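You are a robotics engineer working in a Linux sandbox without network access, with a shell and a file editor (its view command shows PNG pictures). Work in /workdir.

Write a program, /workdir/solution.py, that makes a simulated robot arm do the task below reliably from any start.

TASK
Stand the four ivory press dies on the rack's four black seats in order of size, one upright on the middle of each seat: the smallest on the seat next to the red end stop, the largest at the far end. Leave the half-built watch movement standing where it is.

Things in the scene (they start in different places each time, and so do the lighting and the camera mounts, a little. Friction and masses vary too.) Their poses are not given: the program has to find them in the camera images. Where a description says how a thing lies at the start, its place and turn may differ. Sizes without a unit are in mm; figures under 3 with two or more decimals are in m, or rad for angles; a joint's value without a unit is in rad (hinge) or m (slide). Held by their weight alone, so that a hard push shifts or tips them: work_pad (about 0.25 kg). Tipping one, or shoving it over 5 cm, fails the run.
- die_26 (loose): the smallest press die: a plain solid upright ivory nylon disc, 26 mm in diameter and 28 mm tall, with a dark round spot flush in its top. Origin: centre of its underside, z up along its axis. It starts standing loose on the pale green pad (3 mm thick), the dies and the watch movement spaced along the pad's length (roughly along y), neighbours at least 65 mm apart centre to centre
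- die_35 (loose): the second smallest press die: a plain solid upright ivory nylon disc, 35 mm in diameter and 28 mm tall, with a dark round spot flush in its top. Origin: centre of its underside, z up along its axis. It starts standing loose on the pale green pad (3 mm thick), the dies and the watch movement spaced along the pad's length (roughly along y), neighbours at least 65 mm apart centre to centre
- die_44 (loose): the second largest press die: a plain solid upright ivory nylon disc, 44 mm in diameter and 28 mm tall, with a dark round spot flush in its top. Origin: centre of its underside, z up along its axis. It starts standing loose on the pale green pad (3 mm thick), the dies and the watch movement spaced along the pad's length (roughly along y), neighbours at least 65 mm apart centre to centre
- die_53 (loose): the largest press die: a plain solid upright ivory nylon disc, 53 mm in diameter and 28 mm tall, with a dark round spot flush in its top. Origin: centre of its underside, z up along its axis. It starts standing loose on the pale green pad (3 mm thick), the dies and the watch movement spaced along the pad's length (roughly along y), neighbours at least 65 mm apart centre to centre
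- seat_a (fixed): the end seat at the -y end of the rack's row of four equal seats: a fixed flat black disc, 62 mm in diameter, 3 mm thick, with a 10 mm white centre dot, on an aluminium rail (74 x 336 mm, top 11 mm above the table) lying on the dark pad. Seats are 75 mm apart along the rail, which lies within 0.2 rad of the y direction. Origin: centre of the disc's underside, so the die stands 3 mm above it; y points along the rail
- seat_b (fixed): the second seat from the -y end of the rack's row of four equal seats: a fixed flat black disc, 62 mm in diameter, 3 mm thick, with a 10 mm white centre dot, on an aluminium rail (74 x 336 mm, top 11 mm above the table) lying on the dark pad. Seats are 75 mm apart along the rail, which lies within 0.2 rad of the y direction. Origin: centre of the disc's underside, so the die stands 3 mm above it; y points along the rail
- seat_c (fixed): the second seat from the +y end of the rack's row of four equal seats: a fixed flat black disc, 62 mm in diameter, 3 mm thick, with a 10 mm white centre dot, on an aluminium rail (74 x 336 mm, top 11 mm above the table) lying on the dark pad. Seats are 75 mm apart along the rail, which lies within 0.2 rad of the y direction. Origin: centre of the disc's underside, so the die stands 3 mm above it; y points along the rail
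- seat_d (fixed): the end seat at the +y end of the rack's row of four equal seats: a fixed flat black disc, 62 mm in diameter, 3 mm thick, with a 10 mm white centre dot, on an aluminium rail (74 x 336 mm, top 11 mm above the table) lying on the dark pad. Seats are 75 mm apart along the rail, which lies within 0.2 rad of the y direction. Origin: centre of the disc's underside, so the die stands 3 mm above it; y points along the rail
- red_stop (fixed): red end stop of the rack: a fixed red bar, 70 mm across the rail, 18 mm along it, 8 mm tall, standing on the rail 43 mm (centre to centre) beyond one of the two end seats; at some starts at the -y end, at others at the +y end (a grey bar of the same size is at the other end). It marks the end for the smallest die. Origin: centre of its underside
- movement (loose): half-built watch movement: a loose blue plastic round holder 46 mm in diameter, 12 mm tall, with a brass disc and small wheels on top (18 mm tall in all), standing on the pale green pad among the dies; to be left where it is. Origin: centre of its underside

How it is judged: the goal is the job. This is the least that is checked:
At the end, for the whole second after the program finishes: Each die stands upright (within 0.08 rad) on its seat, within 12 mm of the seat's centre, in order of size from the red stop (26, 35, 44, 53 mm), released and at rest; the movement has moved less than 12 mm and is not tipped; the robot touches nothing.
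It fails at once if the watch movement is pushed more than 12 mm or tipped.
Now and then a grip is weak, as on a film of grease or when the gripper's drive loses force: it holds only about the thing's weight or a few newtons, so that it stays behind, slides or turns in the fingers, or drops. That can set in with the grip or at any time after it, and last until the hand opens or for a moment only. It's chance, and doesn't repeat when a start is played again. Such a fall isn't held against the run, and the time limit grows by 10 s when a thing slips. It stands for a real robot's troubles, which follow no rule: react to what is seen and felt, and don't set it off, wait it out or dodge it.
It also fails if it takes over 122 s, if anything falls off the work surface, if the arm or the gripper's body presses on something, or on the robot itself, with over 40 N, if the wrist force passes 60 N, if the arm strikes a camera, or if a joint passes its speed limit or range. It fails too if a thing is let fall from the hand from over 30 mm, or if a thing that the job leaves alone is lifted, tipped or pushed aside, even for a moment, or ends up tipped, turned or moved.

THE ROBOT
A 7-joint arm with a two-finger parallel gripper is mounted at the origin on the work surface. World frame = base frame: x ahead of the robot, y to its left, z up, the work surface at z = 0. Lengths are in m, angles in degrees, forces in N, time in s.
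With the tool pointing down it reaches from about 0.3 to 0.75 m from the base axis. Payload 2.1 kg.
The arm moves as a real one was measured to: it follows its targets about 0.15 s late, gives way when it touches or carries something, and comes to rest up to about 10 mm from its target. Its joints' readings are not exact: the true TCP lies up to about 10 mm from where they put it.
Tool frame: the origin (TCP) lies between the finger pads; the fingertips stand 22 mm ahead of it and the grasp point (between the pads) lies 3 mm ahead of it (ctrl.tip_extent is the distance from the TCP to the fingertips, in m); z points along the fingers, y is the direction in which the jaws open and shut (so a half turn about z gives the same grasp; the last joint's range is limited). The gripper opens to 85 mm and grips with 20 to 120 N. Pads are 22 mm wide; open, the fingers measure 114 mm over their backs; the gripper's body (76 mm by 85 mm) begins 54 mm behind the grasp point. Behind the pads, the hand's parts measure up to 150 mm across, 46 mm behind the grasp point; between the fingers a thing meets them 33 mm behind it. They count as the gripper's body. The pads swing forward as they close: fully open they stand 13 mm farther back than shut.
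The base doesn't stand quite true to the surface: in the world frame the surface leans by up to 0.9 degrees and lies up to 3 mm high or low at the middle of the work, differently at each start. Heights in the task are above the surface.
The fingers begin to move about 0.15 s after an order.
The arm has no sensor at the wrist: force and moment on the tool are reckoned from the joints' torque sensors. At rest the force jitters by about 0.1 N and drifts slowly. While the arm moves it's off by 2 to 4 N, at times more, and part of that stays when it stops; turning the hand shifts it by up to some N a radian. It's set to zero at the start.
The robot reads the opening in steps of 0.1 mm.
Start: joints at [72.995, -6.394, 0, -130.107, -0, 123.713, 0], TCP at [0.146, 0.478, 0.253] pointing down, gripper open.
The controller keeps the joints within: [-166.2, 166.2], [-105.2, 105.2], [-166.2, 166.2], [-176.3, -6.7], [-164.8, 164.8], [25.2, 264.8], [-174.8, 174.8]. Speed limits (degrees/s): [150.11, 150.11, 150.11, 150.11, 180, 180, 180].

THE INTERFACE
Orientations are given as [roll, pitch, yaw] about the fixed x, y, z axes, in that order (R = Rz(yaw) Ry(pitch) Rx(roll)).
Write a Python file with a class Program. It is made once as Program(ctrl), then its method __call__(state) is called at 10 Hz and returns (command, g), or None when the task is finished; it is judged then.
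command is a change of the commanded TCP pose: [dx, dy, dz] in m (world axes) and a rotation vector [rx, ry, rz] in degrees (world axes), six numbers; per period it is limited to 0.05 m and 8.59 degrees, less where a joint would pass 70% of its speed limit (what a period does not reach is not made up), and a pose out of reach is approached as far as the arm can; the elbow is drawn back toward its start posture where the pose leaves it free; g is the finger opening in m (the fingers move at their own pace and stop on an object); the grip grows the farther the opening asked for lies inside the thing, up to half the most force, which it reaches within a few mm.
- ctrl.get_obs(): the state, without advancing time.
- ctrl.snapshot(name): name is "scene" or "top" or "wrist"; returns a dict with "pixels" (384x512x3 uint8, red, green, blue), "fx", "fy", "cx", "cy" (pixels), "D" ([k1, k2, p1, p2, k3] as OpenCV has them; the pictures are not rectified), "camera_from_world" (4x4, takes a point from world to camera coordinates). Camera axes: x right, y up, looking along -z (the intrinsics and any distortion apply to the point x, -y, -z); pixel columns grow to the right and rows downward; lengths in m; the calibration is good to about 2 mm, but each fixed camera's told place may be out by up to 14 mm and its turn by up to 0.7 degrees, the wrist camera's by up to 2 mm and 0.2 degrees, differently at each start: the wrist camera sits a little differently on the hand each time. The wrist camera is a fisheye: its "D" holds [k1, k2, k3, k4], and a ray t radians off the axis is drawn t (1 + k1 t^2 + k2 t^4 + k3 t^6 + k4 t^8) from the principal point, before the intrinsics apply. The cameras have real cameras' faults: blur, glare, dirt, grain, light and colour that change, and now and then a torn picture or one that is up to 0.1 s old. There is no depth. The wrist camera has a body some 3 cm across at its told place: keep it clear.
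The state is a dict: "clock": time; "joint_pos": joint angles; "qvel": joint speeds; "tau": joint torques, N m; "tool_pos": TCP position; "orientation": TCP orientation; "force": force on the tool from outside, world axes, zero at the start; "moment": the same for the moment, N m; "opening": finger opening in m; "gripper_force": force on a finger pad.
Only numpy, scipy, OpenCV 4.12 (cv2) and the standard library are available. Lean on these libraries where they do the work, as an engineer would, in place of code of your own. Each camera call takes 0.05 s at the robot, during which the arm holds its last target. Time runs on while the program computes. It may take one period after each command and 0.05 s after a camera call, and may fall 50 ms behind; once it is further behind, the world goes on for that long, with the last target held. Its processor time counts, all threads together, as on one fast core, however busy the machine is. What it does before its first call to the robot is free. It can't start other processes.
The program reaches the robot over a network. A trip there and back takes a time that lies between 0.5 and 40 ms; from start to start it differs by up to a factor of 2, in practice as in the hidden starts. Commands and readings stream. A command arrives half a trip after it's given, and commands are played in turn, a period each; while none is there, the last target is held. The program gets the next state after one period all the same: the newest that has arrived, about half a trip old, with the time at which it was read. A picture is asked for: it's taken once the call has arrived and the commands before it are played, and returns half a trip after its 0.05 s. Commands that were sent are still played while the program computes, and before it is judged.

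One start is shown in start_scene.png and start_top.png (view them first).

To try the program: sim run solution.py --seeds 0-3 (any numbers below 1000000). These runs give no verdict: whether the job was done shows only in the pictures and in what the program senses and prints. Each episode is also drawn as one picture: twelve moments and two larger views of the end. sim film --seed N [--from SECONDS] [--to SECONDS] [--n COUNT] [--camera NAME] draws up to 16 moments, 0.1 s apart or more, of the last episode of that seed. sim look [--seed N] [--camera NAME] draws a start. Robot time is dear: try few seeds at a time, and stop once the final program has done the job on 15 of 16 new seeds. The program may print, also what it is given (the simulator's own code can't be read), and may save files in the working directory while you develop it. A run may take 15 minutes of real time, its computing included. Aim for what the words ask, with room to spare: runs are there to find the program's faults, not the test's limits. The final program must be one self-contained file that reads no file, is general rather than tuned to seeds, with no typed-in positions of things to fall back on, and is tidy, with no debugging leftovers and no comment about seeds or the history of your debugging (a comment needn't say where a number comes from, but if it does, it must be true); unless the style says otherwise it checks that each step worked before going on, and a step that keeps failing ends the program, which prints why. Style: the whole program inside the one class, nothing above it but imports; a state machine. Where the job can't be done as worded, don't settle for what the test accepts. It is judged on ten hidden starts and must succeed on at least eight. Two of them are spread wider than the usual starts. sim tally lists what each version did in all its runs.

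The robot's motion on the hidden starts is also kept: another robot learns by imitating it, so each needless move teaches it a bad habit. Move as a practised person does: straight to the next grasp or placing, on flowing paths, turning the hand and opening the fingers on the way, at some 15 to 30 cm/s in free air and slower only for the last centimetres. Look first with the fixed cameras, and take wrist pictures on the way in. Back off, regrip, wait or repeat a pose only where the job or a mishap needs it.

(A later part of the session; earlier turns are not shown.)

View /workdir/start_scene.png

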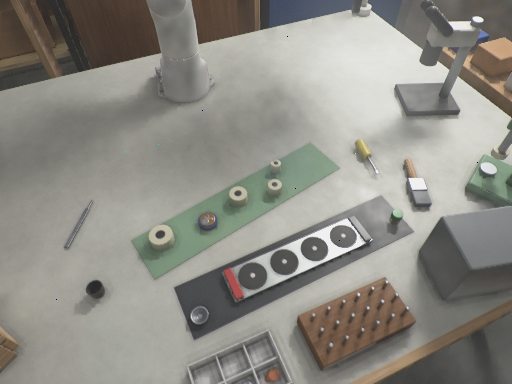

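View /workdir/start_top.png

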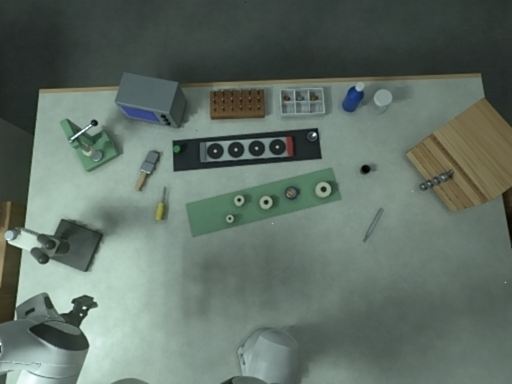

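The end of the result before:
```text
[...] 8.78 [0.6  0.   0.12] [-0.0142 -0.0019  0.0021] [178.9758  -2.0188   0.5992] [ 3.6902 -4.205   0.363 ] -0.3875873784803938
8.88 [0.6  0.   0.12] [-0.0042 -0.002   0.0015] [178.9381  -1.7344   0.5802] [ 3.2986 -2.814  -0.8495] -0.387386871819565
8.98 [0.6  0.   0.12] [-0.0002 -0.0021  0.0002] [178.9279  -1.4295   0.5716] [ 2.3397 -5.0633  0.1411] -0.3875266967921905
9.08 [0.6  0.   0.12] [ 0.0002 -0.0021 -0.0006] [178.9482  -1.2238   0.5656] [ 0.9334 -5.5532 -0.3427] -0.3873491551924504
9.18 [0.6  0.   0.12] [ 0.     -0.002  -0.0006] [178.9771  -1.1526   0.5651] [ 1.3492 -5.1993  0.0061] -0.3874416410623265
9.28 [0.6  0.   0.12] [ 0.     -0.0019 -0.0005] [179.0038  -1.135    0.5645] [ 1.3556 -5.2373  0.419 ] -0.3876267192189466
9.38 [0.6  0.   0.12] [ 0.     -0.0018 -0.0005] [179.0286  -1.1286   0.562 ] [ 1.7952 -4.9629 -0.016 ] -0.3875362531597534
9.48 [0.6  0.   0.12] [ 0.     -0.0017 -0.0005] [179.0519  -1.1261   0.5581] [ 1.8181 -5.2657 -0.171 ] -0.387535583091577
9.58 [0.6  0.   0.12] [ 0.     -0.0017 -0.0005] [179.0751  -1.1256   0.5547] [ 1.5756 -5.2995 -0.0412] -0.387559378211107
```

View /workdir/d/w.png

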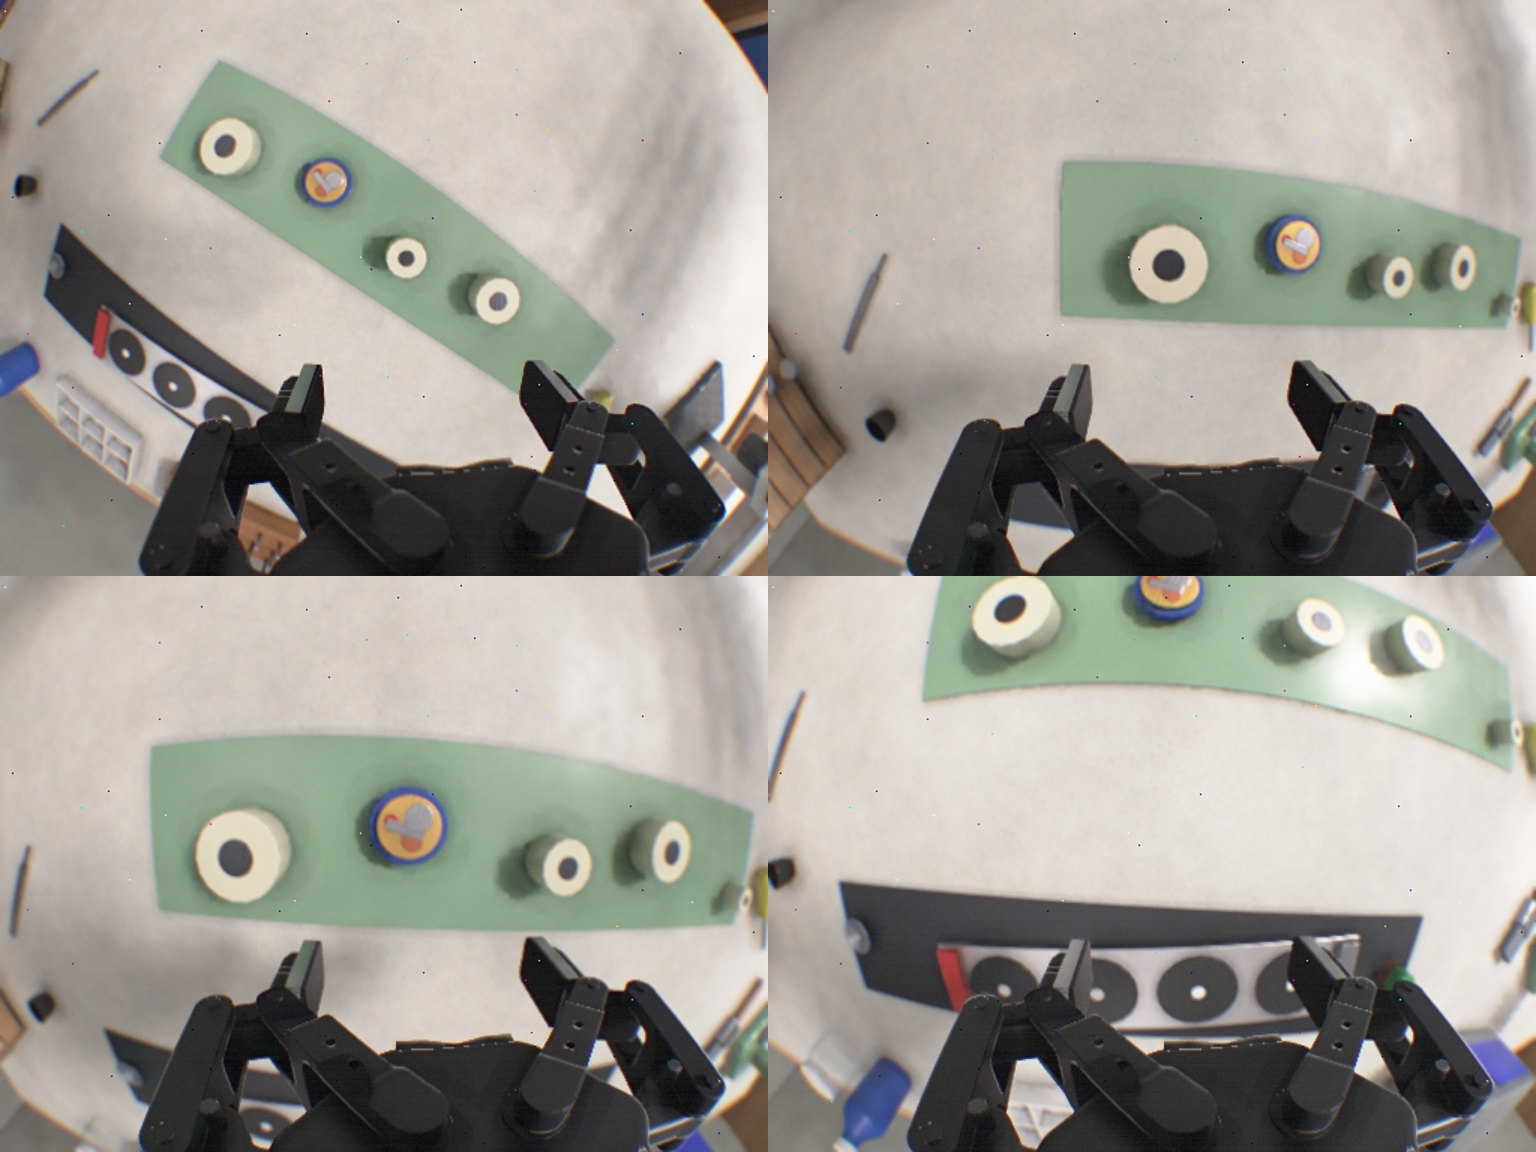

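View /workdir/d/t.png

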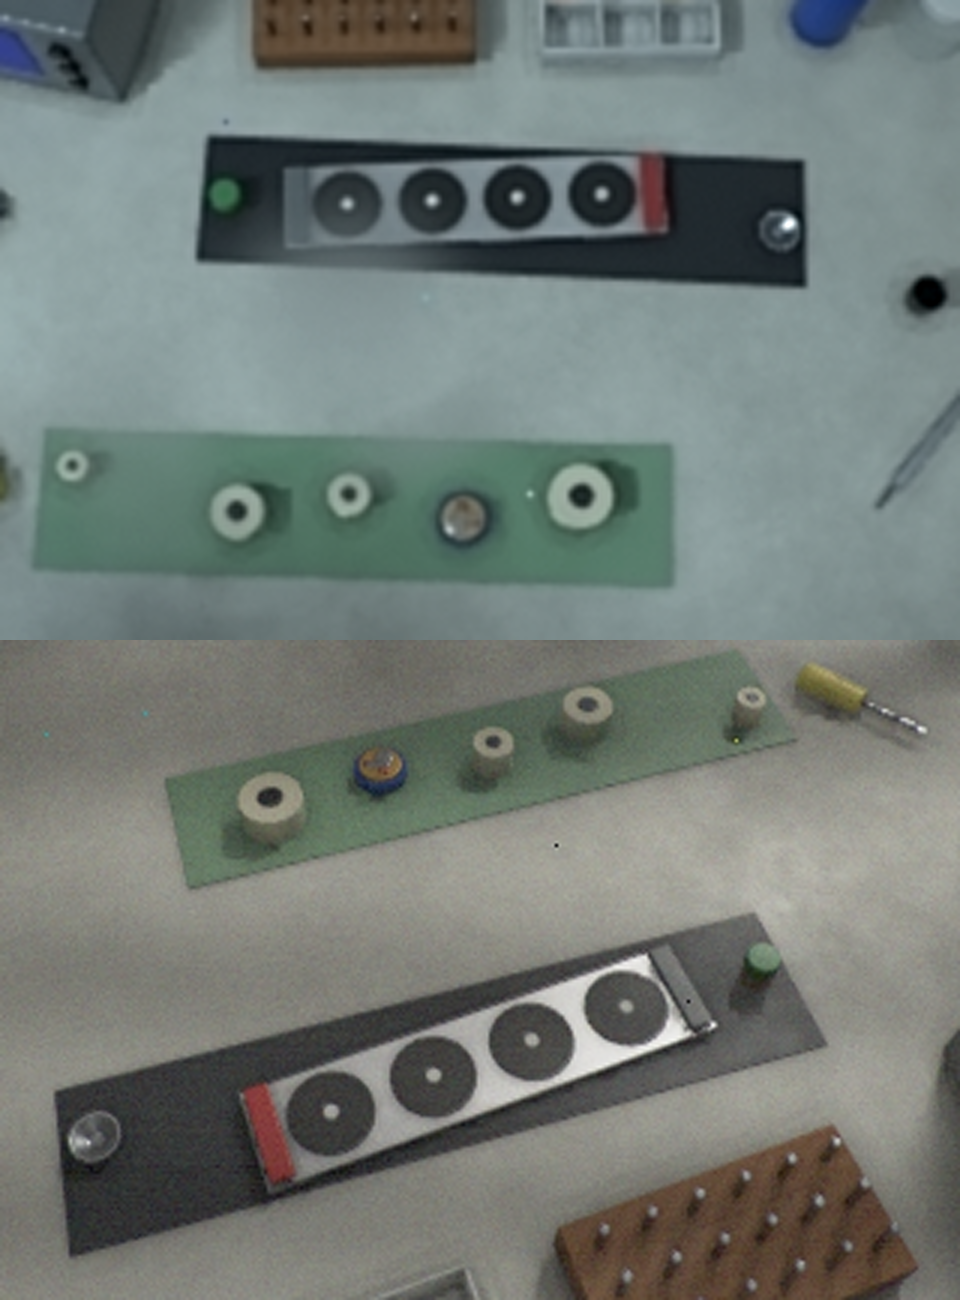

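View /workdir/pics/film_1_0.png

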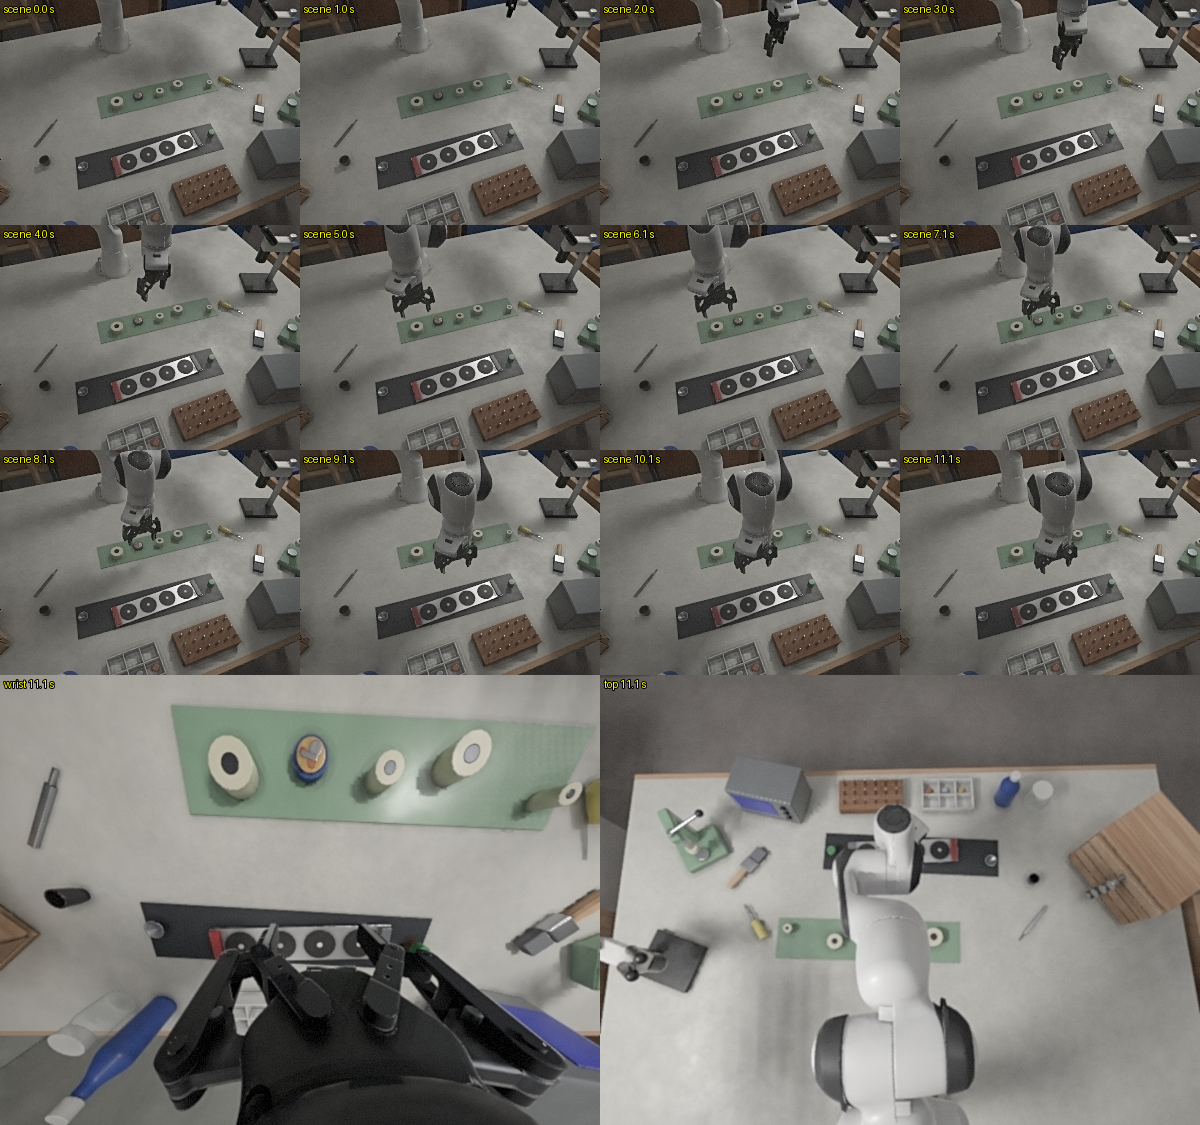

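```bash
cd /workdir; time (for s in 1 2 3 4 5 6 7 8 9 10 11 12; do sim look --seed $s --camera top; sim look --seed $s --camera scene; done) 2>&1 | tail -8; ls pics; sim tally
```

```text
picture: /workdir/pics/look_17.png
picture: /workdir/pics/look_18.png
picture: /workdir/pics/look_19.png
picture: /workdir/pics/look_20.png
picture: /workdir/pics/look_21.png
picture: /workdir/pics/look_22.png
picture: /workdir/pics/look_23.png
picture: /workdir/pics/look_24.png
film_1_0.png
look_1.png
look_10.png
look_11.png
look_12.png
look_13.png
look_14.png
look_15.png
look_16.png
look_17.png
look_18.png
look_19.png
look_2.png
look_20.png
look_21.png
look_22.png
look_23.png
look_24.png
look_3.png
look_4.png
look_5.png
look_6.png
look_7.png
look_8.png
look_9.png
version 1, probe.py: 1 runs, on seeds 0; peak wrist force 1 N, highest fall 0 mm, largest shift of a thing to be left alone 0 mm
The program as it stands hasn't run.

real	0m34.467s
user	0m0.604s
sys	0m0.168s
```

```bash
cd /workdir; python3 -c "
import cv2,numpy as np
I=[cv2.imread('pics/look_%d.png'%i) for i in range(1,25)];print(I[0].shape)
for k,n in ((0,'a'),(1,'b')):
    J=I[k::2]; cv2.imwrite('d/%s.png'%n,np.vstack([np.hstack(J[i:i+3]) for i in range(0,12,3)]))
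"
```

View /workdir/d/a.png

View /workdir/d/b.png

```text
(384, 512, 3)
```

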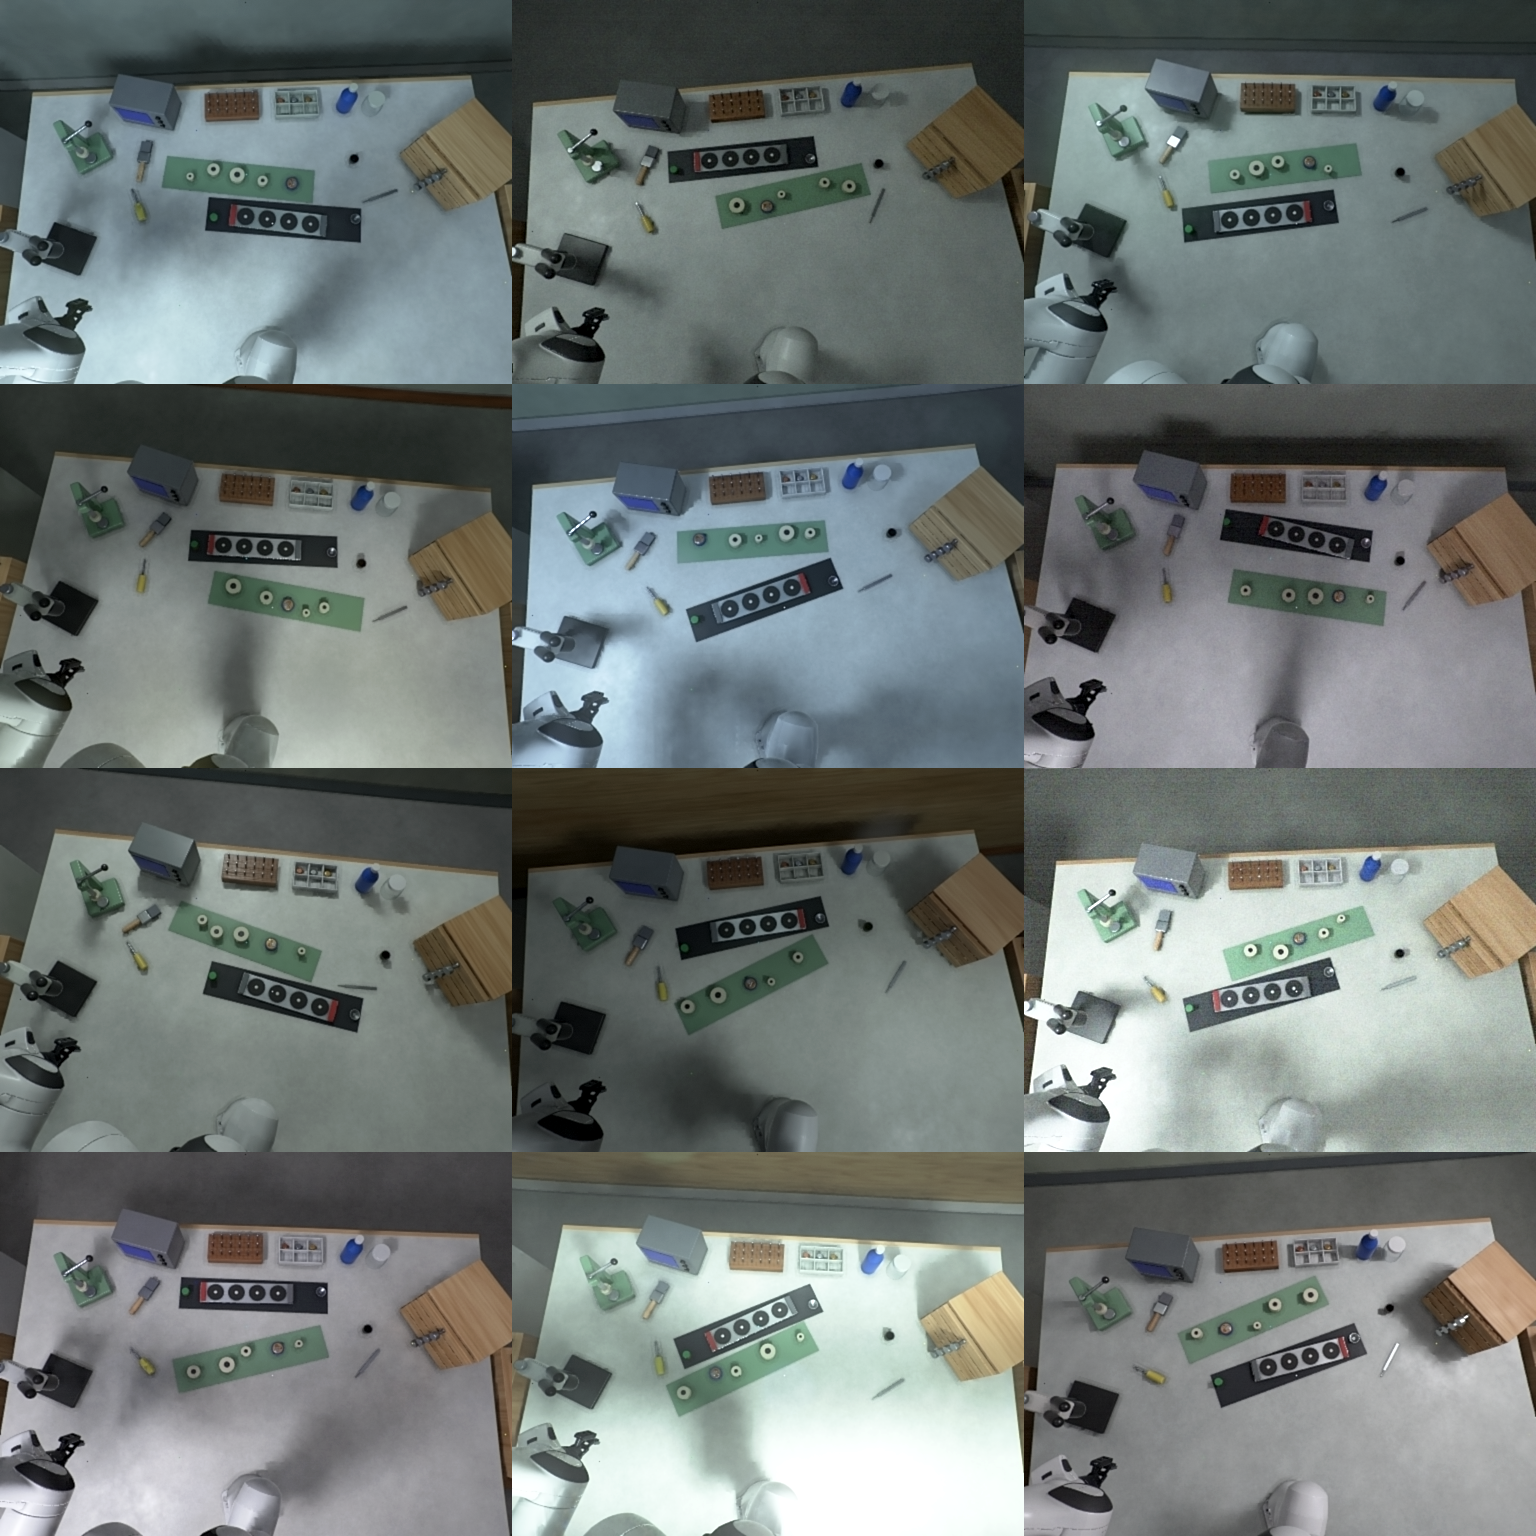

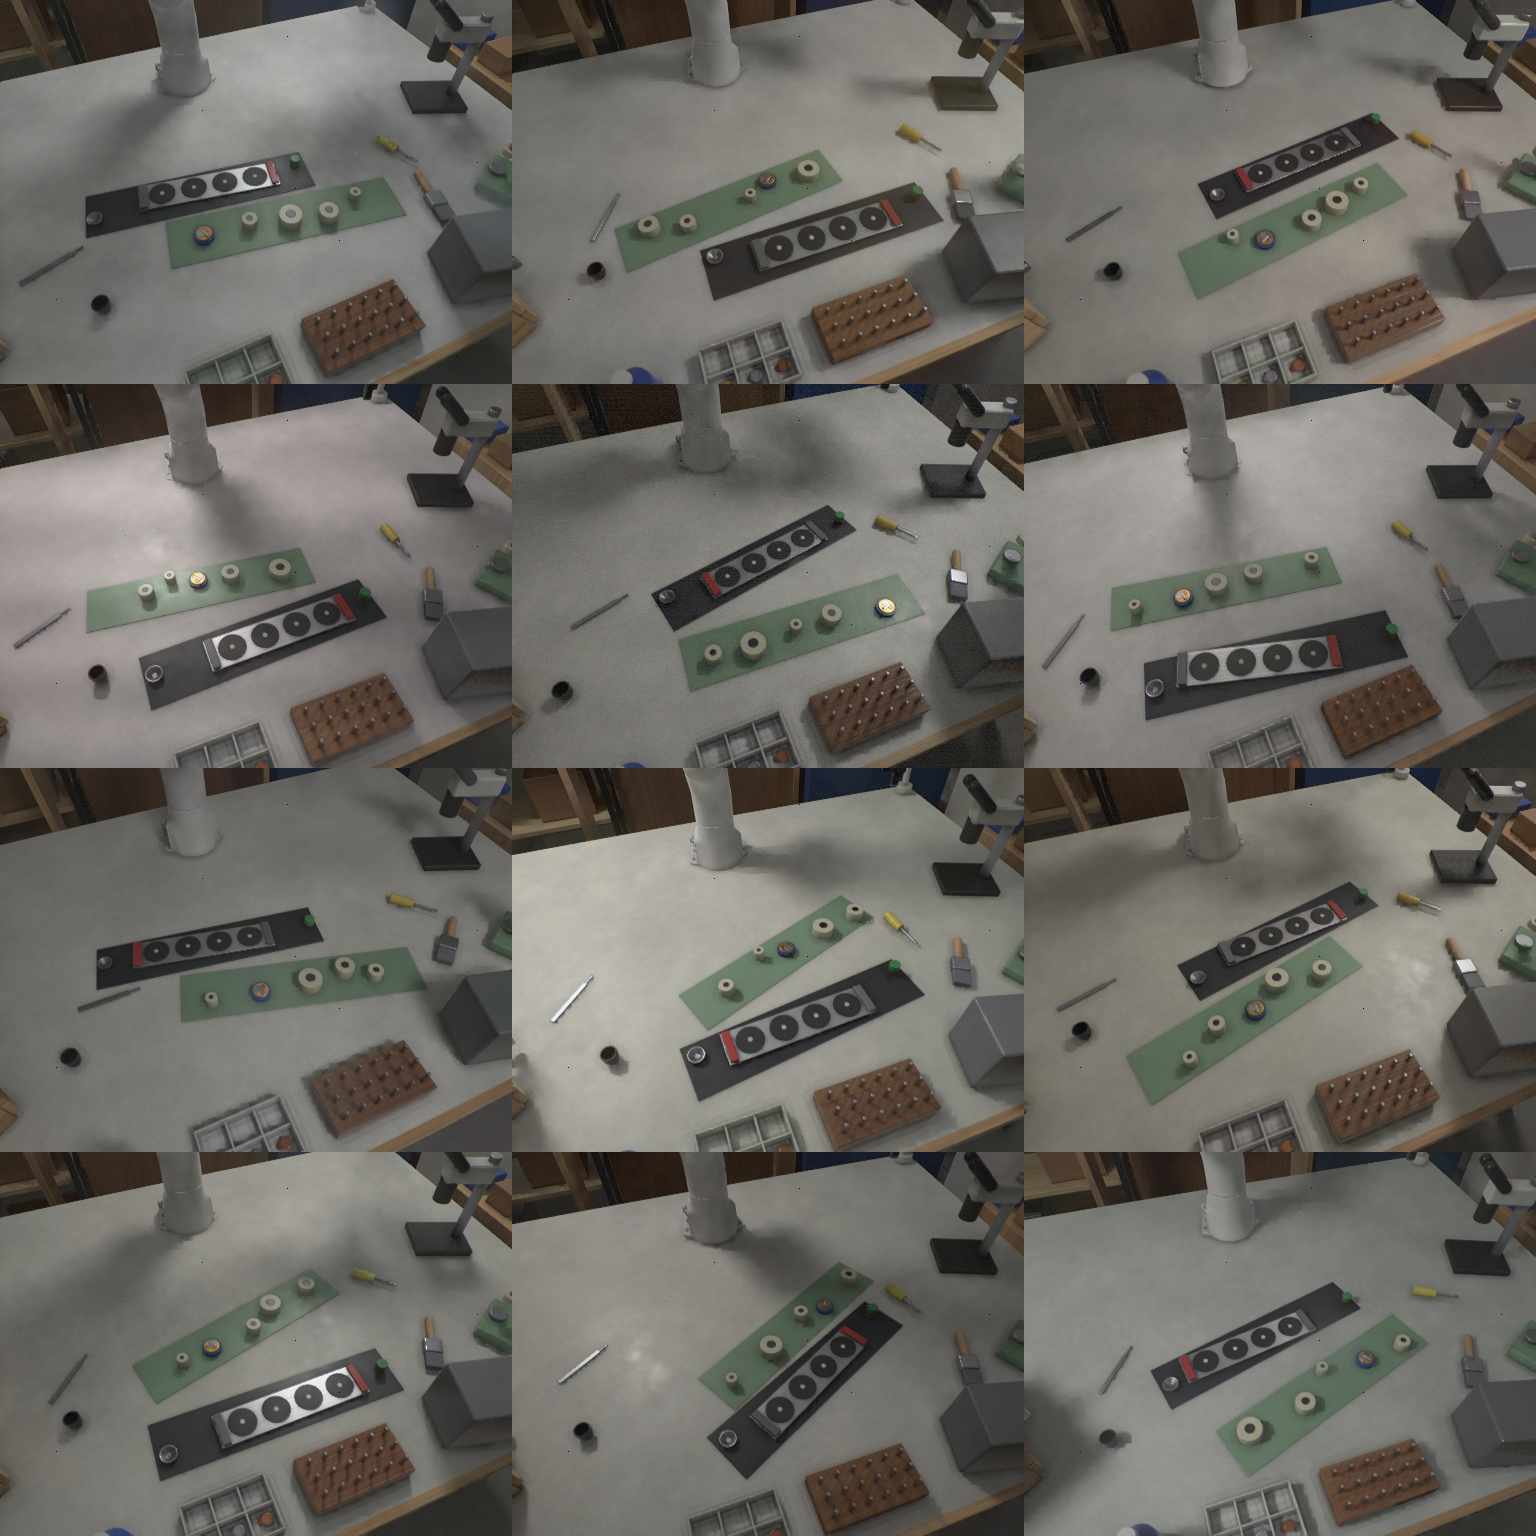

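```bash
cd /workdir; cat > lag.py <<'E'
import pickle,numpy as np,cv2
np.set_printoptions(precision=1,suppress=True,linewidth=200)
log,sn=pickle.load(open('d/probe_0.pkl','rb'))
t=np.array([s['clock'] for s,c in log]); P=np.array([s['tool_pos'] for s,c in log]); C=np.array([c for s,c in log])
T=[];V=[]
for i in range(1,len(t)):
    T+=[t[i]-.0999,t[i]];V+=[C[i-1],C[i]]
T=np.array(T);V=np.array(V)
for a in range(3):
  best=[]
  for L in np.arange(.08,.3,.01):
    for w in (0,.05,.1,.15):
        m=np.mean([np.interp(t-L+x,T,V[:,a]) for x in np.linspace(-w,w,7)],0); best.append(((P[:,a]-m).std()*1e3,L,w))
  print(sorted(best)[:3])
m=np.stack([np.interp(t-.165,T,V[:,a]) for a in range(3)],1)
for i in range(len(t)): print('%.2f'%t[i],(P[i]-m[i])*1e3,(C[i]-C[i-1])*1e3)
def ray(d,uv):
    K=np.array([[d['fx'],0,d['cx']],[0,d['fy'],d['cy']],[0,0,1]]);x=cv2.undistortPoints(np.array([[uv]],float),K,d['D'])[0,0]
    W=np.linalg.inv(d['camera_from_world']);return W[:3,3],W[:3,:3]@[x[0],-x[1],-1]
cv2.imwrite('d/t.png',np.hstack([cv2.resize(sn[i][1]['pixels'][...,::-1],None,fx=1.5,fy=1.5) for i in (0,1)]))
E
python3 lag.py
```

View /workdir/d/t.png

```text
[(np.float64(2.7202287968666523), np.float64(0.14999999999999997), 0.1), (np.float64(2.740312485186705), np.float64(0.14999999999999997), 0.15), (np.float64(2.754818845533575), np.float64(0.14999999999999997), 0.05)]
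[(np.float64(2.1061338830869163), np.float64(0.15999999999999998), 0), (np.float64(2.11926258179418), np.float64(0.15999999999999998), 0.05), (np.float64(2.2056154453478625), np.float64(0.16999999999999996), 0)]
[(np.float64(2.3978467892011537), np.float64(0.14999999999999997), 0), (np.float64(2.397865094344288), np.float64(0.14999999999999997), 0.05), (np.float64(2.3996994387184745), np.float64(0.15999999999999998), 0)]
0.19 [ 0. -0. -0.] [-453.9  477.6  133. ]
0.29 [ 0. -0. -0.] [ 1.8 -2.3 -0.2]
0.39 [-0.4  0.6 -0. ] [ 5.3 -6.5 -0.6]
0.49 [-1.   2.4 -1. ] [  8.3 -10.4  -0.9]
0.59 [-0.4  4.6 -3.2] [ 11.1 -13.8  -1.2]
0.69 [ 1.2  5.9 -5. ] [ 13.5 -16.7  -1.5]
0.79 [ 2.6  6.2 -5.3] [ 15.5 -19.3  -1.7]
0.89 [ 3.7  5.5 -4.6] [ 17.2 -21.4  -1.9]
0.99 [ 4.3  4.1 -3.7] [ 18.6 -23.1  -2. ]
1.09 [ 4.4  2.4 -3.1] [ 19.6 -24.4  -2.1]
1.19 [ 4.3  0.6 -2.7] [ 20.3 -25.2  -2.2]
1.29 [ 4.1 -0.5 -2.4] [ 20.7 -25.7  -2.2]
1.39 [ 3.8 -1.3 -2.3] [ 20.7 -25.7  -2.2]
1.49 [ 3.4 -1.9 -2.1] [ 20.3 -25.2  -2.2]
1.59 [ 2.7 -2.3 -1.9] [ 19.6 -24.4  -2.1]
1.69 [ 1.6 -2.6 -1.2] [ 18.6 -23.1  -2. ]
1.79 [-0.6 -3.   0.3] [ 17.2 -21.4  -1.9]
1.89 [-3.8 -3.4  1.5] [ 15.5 -19.3  -1.7]
1.99 [-6.4 -3.2  2.2] [ 13.5 -16.7  -1.5]
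2.09 [-7.3 -3.   2.7] [ 11.1 -13.8  -1.2]
2.19 [-7.2 -3.   2.6] [  8.3 -10.4  -0.9]
2.29 [-6.7 -3.2  2.1] [ 5.3 -6.5 -0.6]
2.39 [-6.  -3.4  1.4] [ 1.8 -2.3 -0.2]
2.49 [-5.3 -3.7  0.6] [0. 0. 0.]
2.59 [-4.6 -3.5  0.1] [0. 0. 0.]
2.69 [-4.5 -2.4  0.1] [0. 0. 0.]
2.79 [-4.6 -1.4  0.6] [0. 0. 0.]
2.89 [-4.6 -1.3  1. ] [0. 0. 0.]
2.99 [-4.5 -1.7  1.2] [0. 0. 0.]
3.09 [-4.5 -1.9  1.2] [0. 0. 0.]
3.19 [-4.5 -1.9  1.1] [0. 0. 0.]
3.49 [-4.6 -2.   0.9] [ 0.  -2.9 -1. ]
3.59 [-4.5 -2.   1.1] [ 0.  -8.2 -2.9]
3.69 [-3.8 -1.7  1.8] [  0.  -12.5  -4.4]
3.79 [-3.1 -2.   2.4] [  0.  -16.   -5.6]
3.89 [-2.9 -2.7  2.1] [  0.  -18.7  -6.5]
3.99 [-3.1 -3.3  1.6] [  0.  -20.4  -7.1]
4.09 [-3.4 -3.8  1.4] [  0.  -21.3  -7.4]
4.19 [-3.9 -4.3  1.5] [  0.  -21.3  -7.4]
4.29 [-4.4 -4.4  1.8] [  0.  -20.4  -7.1]
4.39 [-4.9 -4.1  2.1] [  0.  -18.7  -6.5]
4.49 [-5.2 -3.6  2.3] [  0.  -16.   -5.6]
4.59 [-5.6 -3.   2.2] [  0.  -12.5  -4.4]
4.69 [-6.3 -2.1  1.5] [ 0.  -8.2 -2.9]
4.79 [-6.9 -1.3  0.8] [ 0.  -2.9 -1. ]
4.89 [-7.  -1.2  0.4] [0. 0. 0.]
4.99 [-6.6 -1.2  0.5] [0. 0. 0.]
5.09 [-5.8 -0.1  0.9] [0. 0. 0.]
5.19 [-5.4  1.1  1.1] [0. 0. 0.]
5.29 [-5.3  1.2  1.2] [0. 0. 0.]
5.39 [-5.4  0.8  1.3] [0. 0. 0.]
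5.49 [-5.4  0.5  1.4] [0. 0. 0.]
5.59 [-5.3  0.5  1.5] [0. 0. 0.]
5.89 [-5.3  0.5  1.7] [ 0.   2.8 -1.4]
5.99 [-5.2  0.4  1.9] [ 0.   7.6 -3.8]
6.09 [-4.8 -0.1  2.9] [ 0.  11.2 -5.6]
6.19 [-4.1 -0.2  3.6] [ 0.  13.6 -6.8]
6.29 [-4.1  0.2  3.2] [ 0.  14.8 -7.4]
6.39 [-4.5  0.1  2.4] [ 0.  14.8 -7.4]
6.49 [-4.7 -0.2  1.9] [ 0.  13.6 -6.8]
6.59 [-4.7 -0.2  1.7] [ 0.  11.2 -5.6]
6.69 [-4.5 -0.1  1.7] [ 0.   7.6 -3.8]
6.79 [-4.3 -0.3  1.6] [ 0.   2.8 -1.4]
6.89 [-4.  -0.9  1.2] [0. 0. 0.]
6.99 [-3.7 -1.6  0.9] [0. 0. 0.]
7.09 [-3.4 -1.6  1. ] [0. 0. 0.]
7.19 [-3.4 -1.6  1. ] [0. 0. 0.]
7.29 [-3.4 -1.6  1. ] [0. 0. 0.]
7.39 [-3.4 -1.6  1. ] [0. 0. 0.]
7.49 [-3.3 -1.6  1. ] [0. 0. 0.]
7.59 [-3.3 -1.5  1. ] [0. 0. 0.]
7.88 [-3.3 -1.1  1. ] [4.2 0.  0.6]
7.98 [-4.2 -1.1  1.1] [11.4  0.   1.5]
8.08 [-6.2 -1.1  2.6] [16.8  0.   2.2]
8.18 [-6.5 -1.1  5.6] [20.4  0.   2.7]
8.28 [-5.1 -1.2  8. ] [22.2  0.   3. ]
8.38 [-4.6 -1.4  8.5] [22.2  0.   3. ]
8.48 [-4.4 -1.5  7.7] [20.4  0.   2.7]
8.58 [-3.9 -1.7  6.6] [16.8  0.   2.2]
8.68 [-3.3 -1.8  5.2] [11.4  0.   1.5]
8.78 [-2.6 -1.9  3.6] [4.2 0.  0.6]
8.88 [-1.5 -2.   1.9] [0. 0. 0.]
8.98 [-0.2 -2.1  0.2] [0. 0. 0.]
9.08 [ 0.2 -2.1 -0.6] [0. 0. 0.]
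9.18 [ 0.  -2.  -0.6] [0. 0. 0.]
9.28 [ 0.  -1.9 -0.5] [0. 0. 0.]
9.38 [ 0.  -1.8 -0.5] [0. 0. 0.]
9.48 [ 0.  -1.7 -0.5] [0. 0. 0.]
9.58 [ 0.  -1.7 -0.5] [0. 0. 0.]
```

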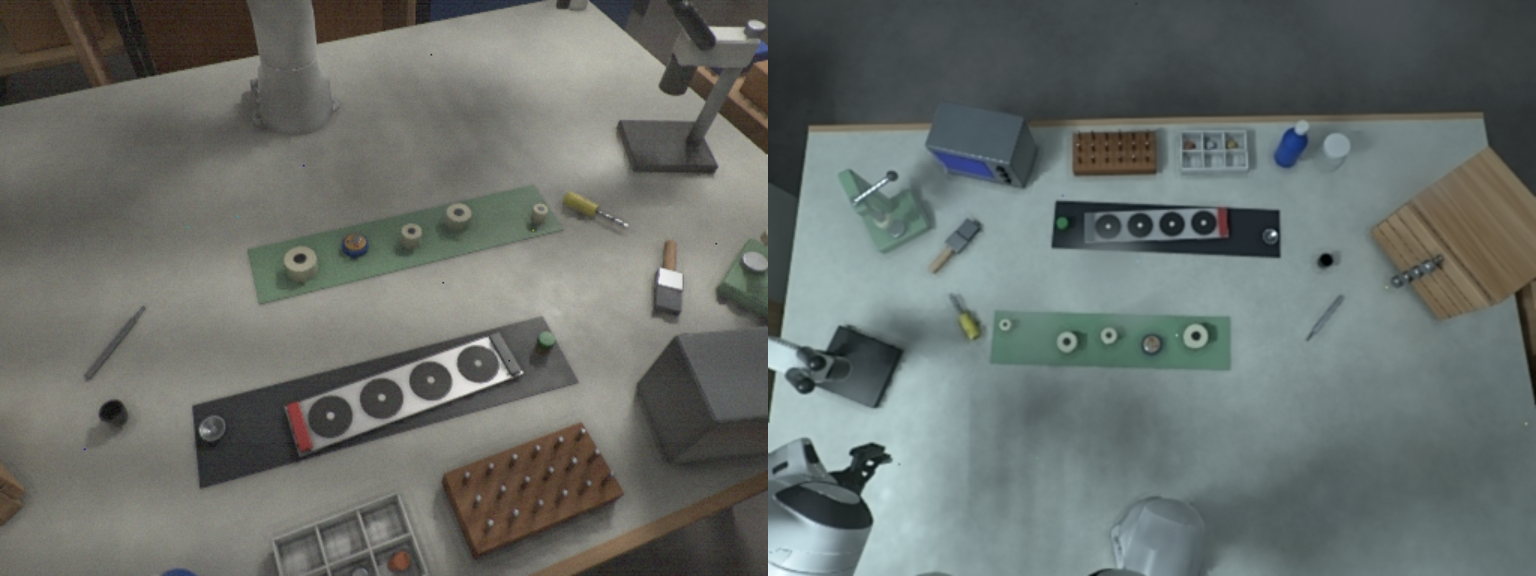

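```bash
cd /workdir; cat > proto.py <<'E'
import cv2,numpy as np,pickle,time
from scipy import ndimage
from scipy.optimize import linear_sum_assignment, least_squares
np.set_printoptions(precision=3,suppress=True,linewidth=200)
DIES=(.026,.035,.044,.053)
def rectify(pic,origin,axes,shape,fisheye):
    T=np.diag([1,-1,-1])@pic['camera_from_world'][:3]
    H=np.column_stack([T[:,:3]@axes[0],T[:,:3]@axes[1],T[:,:3]@origin+T[:,3]])
    K=np.array([[pic['fx'],0,pic['cx']],[0,pic['fy'],pic['cy']],[0,0,1]])
    f=cv2.fisheye if fisheye else cv2
    u,v=f.initUndistortRectifyMap(K,pic['D'],np.linalg.inv(H),np.eye(3),shape,cv2.CV_32FC1)
    return cv2.remap(pic['pixels'],u,v,cv2.INTER_LINEAR).astype(np.float32)
def match(img,step,radii,levels,blur):
    n=int(radii[-1]/step)+1; r=np.hypot(*np.mgrid[-n:n+1,-n:n+1])*step
    t=np.full(r.shape,levels[0],np.float32)
    from scipy.special import ndtr
    for e,d in zip(radii,np.diff(levels)): t+=d*ndtr((r-e)/blur)
    m=(r<=radii[-1]).astype(np.float32); t=(t-t[m>0].mean())*m; t/=np.linalg.norm(t); N=m.sum()
    f=lambda a,k:cv2.filter2D(a,-1,k)
    var=f(img*img,m)-f(img,m)**2/N
    return f(img,t)/np.sqrt(np.maximum(var,0)+N*9)
def survey(pic):
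    s=.002; o=np.array([.25,-.42]); ax=np.eye(3)[:2]*s; sh=(270,420)
    im=rectify(pic,np.r_[o,.014],ax,sh,False); im*=150/np.median(im.reshape(-1,3),0)
    sc=match(im.mean(2),s,(.005,.031,.037),(1,0,.7),.002)
    best=(-9,)
    for a in np.radians(np.arange(-40,40.1,1)):
        d=np.array([-np.sin(a),np.cos(a)])
        tot=sum(np.roll(sc,np.round(-k*.075*d[::-1]/s).astype(int),(0,1)) for k in (-1.5,-.5,.5,1.5))/4
        _,m,_,loc=cv2.minMaxLoc(tot)
        if m>best[0]: best=(m,np.array(loc),d)
    m,loc,d=best
    red=[ (lambda p:(p[0]-p[1]))(cv2.getRectSubPix(im,(5,3),tuple(loc+e*.1555*d/s)).mean((0,1))) for e in (-1,1)]
    im=rectify(pic,np.r_[o,.031],ax,sh,False); im*=150/np.median(im.reshape(-1,3),0)
    b=cv2.GaussianBlur(im,(0,0),1.5)
    green=(b[...,1]-np.maximum(b[...,0],b[...,2]))/(b[...,1]+20)>.08
    c=max(cv2.findContours(green.astype(np.uint8),cv2.RETR_EXTERNAL,cv2.CHAIN_APPROX_SIMPLE)[0],key=cv2.contourArea)
    rect=cv2.minAreaRect(c); pad=cv2.fillConvexPoly(np.zeros(green.shape,np.uint8),cv2.boxPoints(rect).astype(np.int32),1)
    S=np.array([match(im[...,0],s,(.2*D,D/2,D/2+.008),(0,1,.3),.002) for D in DIES])*pad
    top=S.max(0); pk=np.argwhere((top==ndimage.maximum_filter(top,21))&(top>.3))
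    M=np.array([S[:,i-2:i+3,j-2:j+3].max((1,2)) for i,j in pk]).T
    _,col=linear_sum_assignment(-M)
    free=pad.copy()
    for i,j in pk[col]: cv2.circle(free,(int(j),int(i)),24,0,-1)
    mv=match(im[...,1]*2-im[...,0]-im[...,2],s,(.023,.033),(0,1),.003)*free
    _,mm,_,ml=cv2.minMaxLoc(mv)
    rest=np.delete(M,col,1)
    print('rack %.2f'%m,np.array(red).round(),'pad',np.array(rect[1]).round()*2,'dies',M[range(4),col],'margin',(M[range(4),col]-(M[:,col]-np.eye(4)).max(0)).round(2),'rest %.2f'%(rest.max() if rest.size else 0),'mv %.2f'%mm)
    v=np.clip(im,0,255).astype(np.uint8)[...,::-1].copy()
    for D,(i,j) in zip(DIES,pk[col]): cv2.circle(v,(int(j),int(i)),int(D/2/s+2),(0,0,255))
    cv2.circle(v,ml,14,(255,0,0))
    for k in (-1.5,-.5,.5,1.5): cv2.circle(v,(loc+k*.075*d/s).astype(int),15,(0,255,255))
    return v
if __name__=='__main__':
    log,sn=pickle.load(open('d/probe_0.pkl','rb'))
    V=[]
    for k,c in ((1,0),(0,1)):
        for i in range(12):
            p=dict(sn[k][1]); p['pixels']=cv2.imread('pics/look_%d.png'%(2*i+1+c))[...,::-1].copy()
            t=time.process_time();V.append(survey(p))
        print(time.process_time()-t)
    cv2.imwrite('d/a.png',np.vstack([np.hstack(V[i:i+6]) for i in range(0,24,6)]))
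E
python3 proto.py
```

View /workdir/d/a.png

```text
rack 0.89 [-3. 73.] pad [512. 112.] dies [0.924 0.929 0.953 0.959] margin [0.41 0.28 0.19 0.15] rest 0.70 mv 0.95
rack 0.91 [-2. 62.] pad [116. 516.] dies [0.913 0.922 0.934 0.948] margin [0.4  0.26 0.21 0.15] rest 0.71 mv 0.94
rack 0.93 [70. -3.] pad [114. 514.] dies [0.929 0.886 0.932 0.95 ] margin [0.37 0.22 0.2  0.18] rest 0.68 mv 0.94
rack 0.87 [-0. 52.] pad [508. 110.] dies [0.868 0.906 0.955 0.963] margin [0.43 0.27 0.23 0.16] rest 0.68 mv 0.94
rack 0.93 [63. -3.] pad [108. 512.] dies [0.897 0.886 0.946 0.928] margin [0.35 0.23 0.22 0.21] rest 0.57 mv 0.94
rack 0.94 [-2. 65.] pad [520. 114.] dies [0.892 0.931 0.974 0.955] margin [0.34 0.3  0.23 0.22] rest 0.69 mv 0.95
rack 0.93 [72. -3.] pad [520. 112.] dies [0.89  0.906 0.933 0.928] margin [0.47 0.23 0.19 0.16] rest 0.68 mv 0.93
rack 0.92 [62. -4.] pad [112. 516.] dies [0.903 0.932 0.946 0.962] margin [0.42 0.3  0.22 0.23] rest 0.53 mv 0.94
rack 0.90 [ 1. 55.] pad [112. 508.] dies [0.822 0.92  0.924 0.944] margin [0.38 0.26 0.2  0.15] rest 0.66 mv 0.93
rack 0.95 [-0. 76.] pad [112. 510.] dies [0.918 0.95  0.956 0.966] margin [0.38 0.29 0.24 0.17] rest 0.67 mv 0.96
rack 0.88 [-1. 43.] pad [108. 506.] dies [0.899 0.957 0.94  0.959] margin [0.37 0.29 0.23 0.17] rest 0.69 mv 0.91
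rack 0.92 [66. -1.] pad [112. 518.] dies [0.9   0.9   0.924 0.942] margin [0.39 0.28 0.21 0.16] rest 0.62 mv 0.95
0.13653200599999993
rack 0.86 [-1. 40.] pad [532. 112.] dies [0.898 0.918 0.928 0.888] margin [0.4  0.32 0.25 0.22] rest 0.72 mv 0.84
rack 0.77 [-2. 19.] pad [116. 530.] dies [0.918 0.922 0.804 0.953] margin [0.32 0.24 0.21 0.35] rest 0.48 mv 0.81
rack 0.80 [84.  5.] pad [112. 528.] dies [0.781 0.934 0.93  0.942] margin [0.35 0.22 0.18 0.33] rest 0.51 mv 0.85
Traceback (most recent call last):
  File "/workdir/proto.py", line 60, in <module>
    t=time.process_time();V.append(survey(p))
                                   ~~~~~~^^^
  File "/workdir/proto.py", line 48, in survey
    print('rack %.2f'%m,np.array(red).round(),'pad',np.array(rect[1]).round()*2,'dies',M[range(4),col],'margin',(M[range(4),col]-(M[:,col]-np.eye(4)).max(0)).round(2),'rest %.2f'%(rest.max() if rest.size else 0),'mv %.2f'%mm)
                                                                                       ~^^^^^^^^^^^^^^
IndexError: shape mismatch: indexing arrays could not be broadcast together with shapes (4,) (2,)
```

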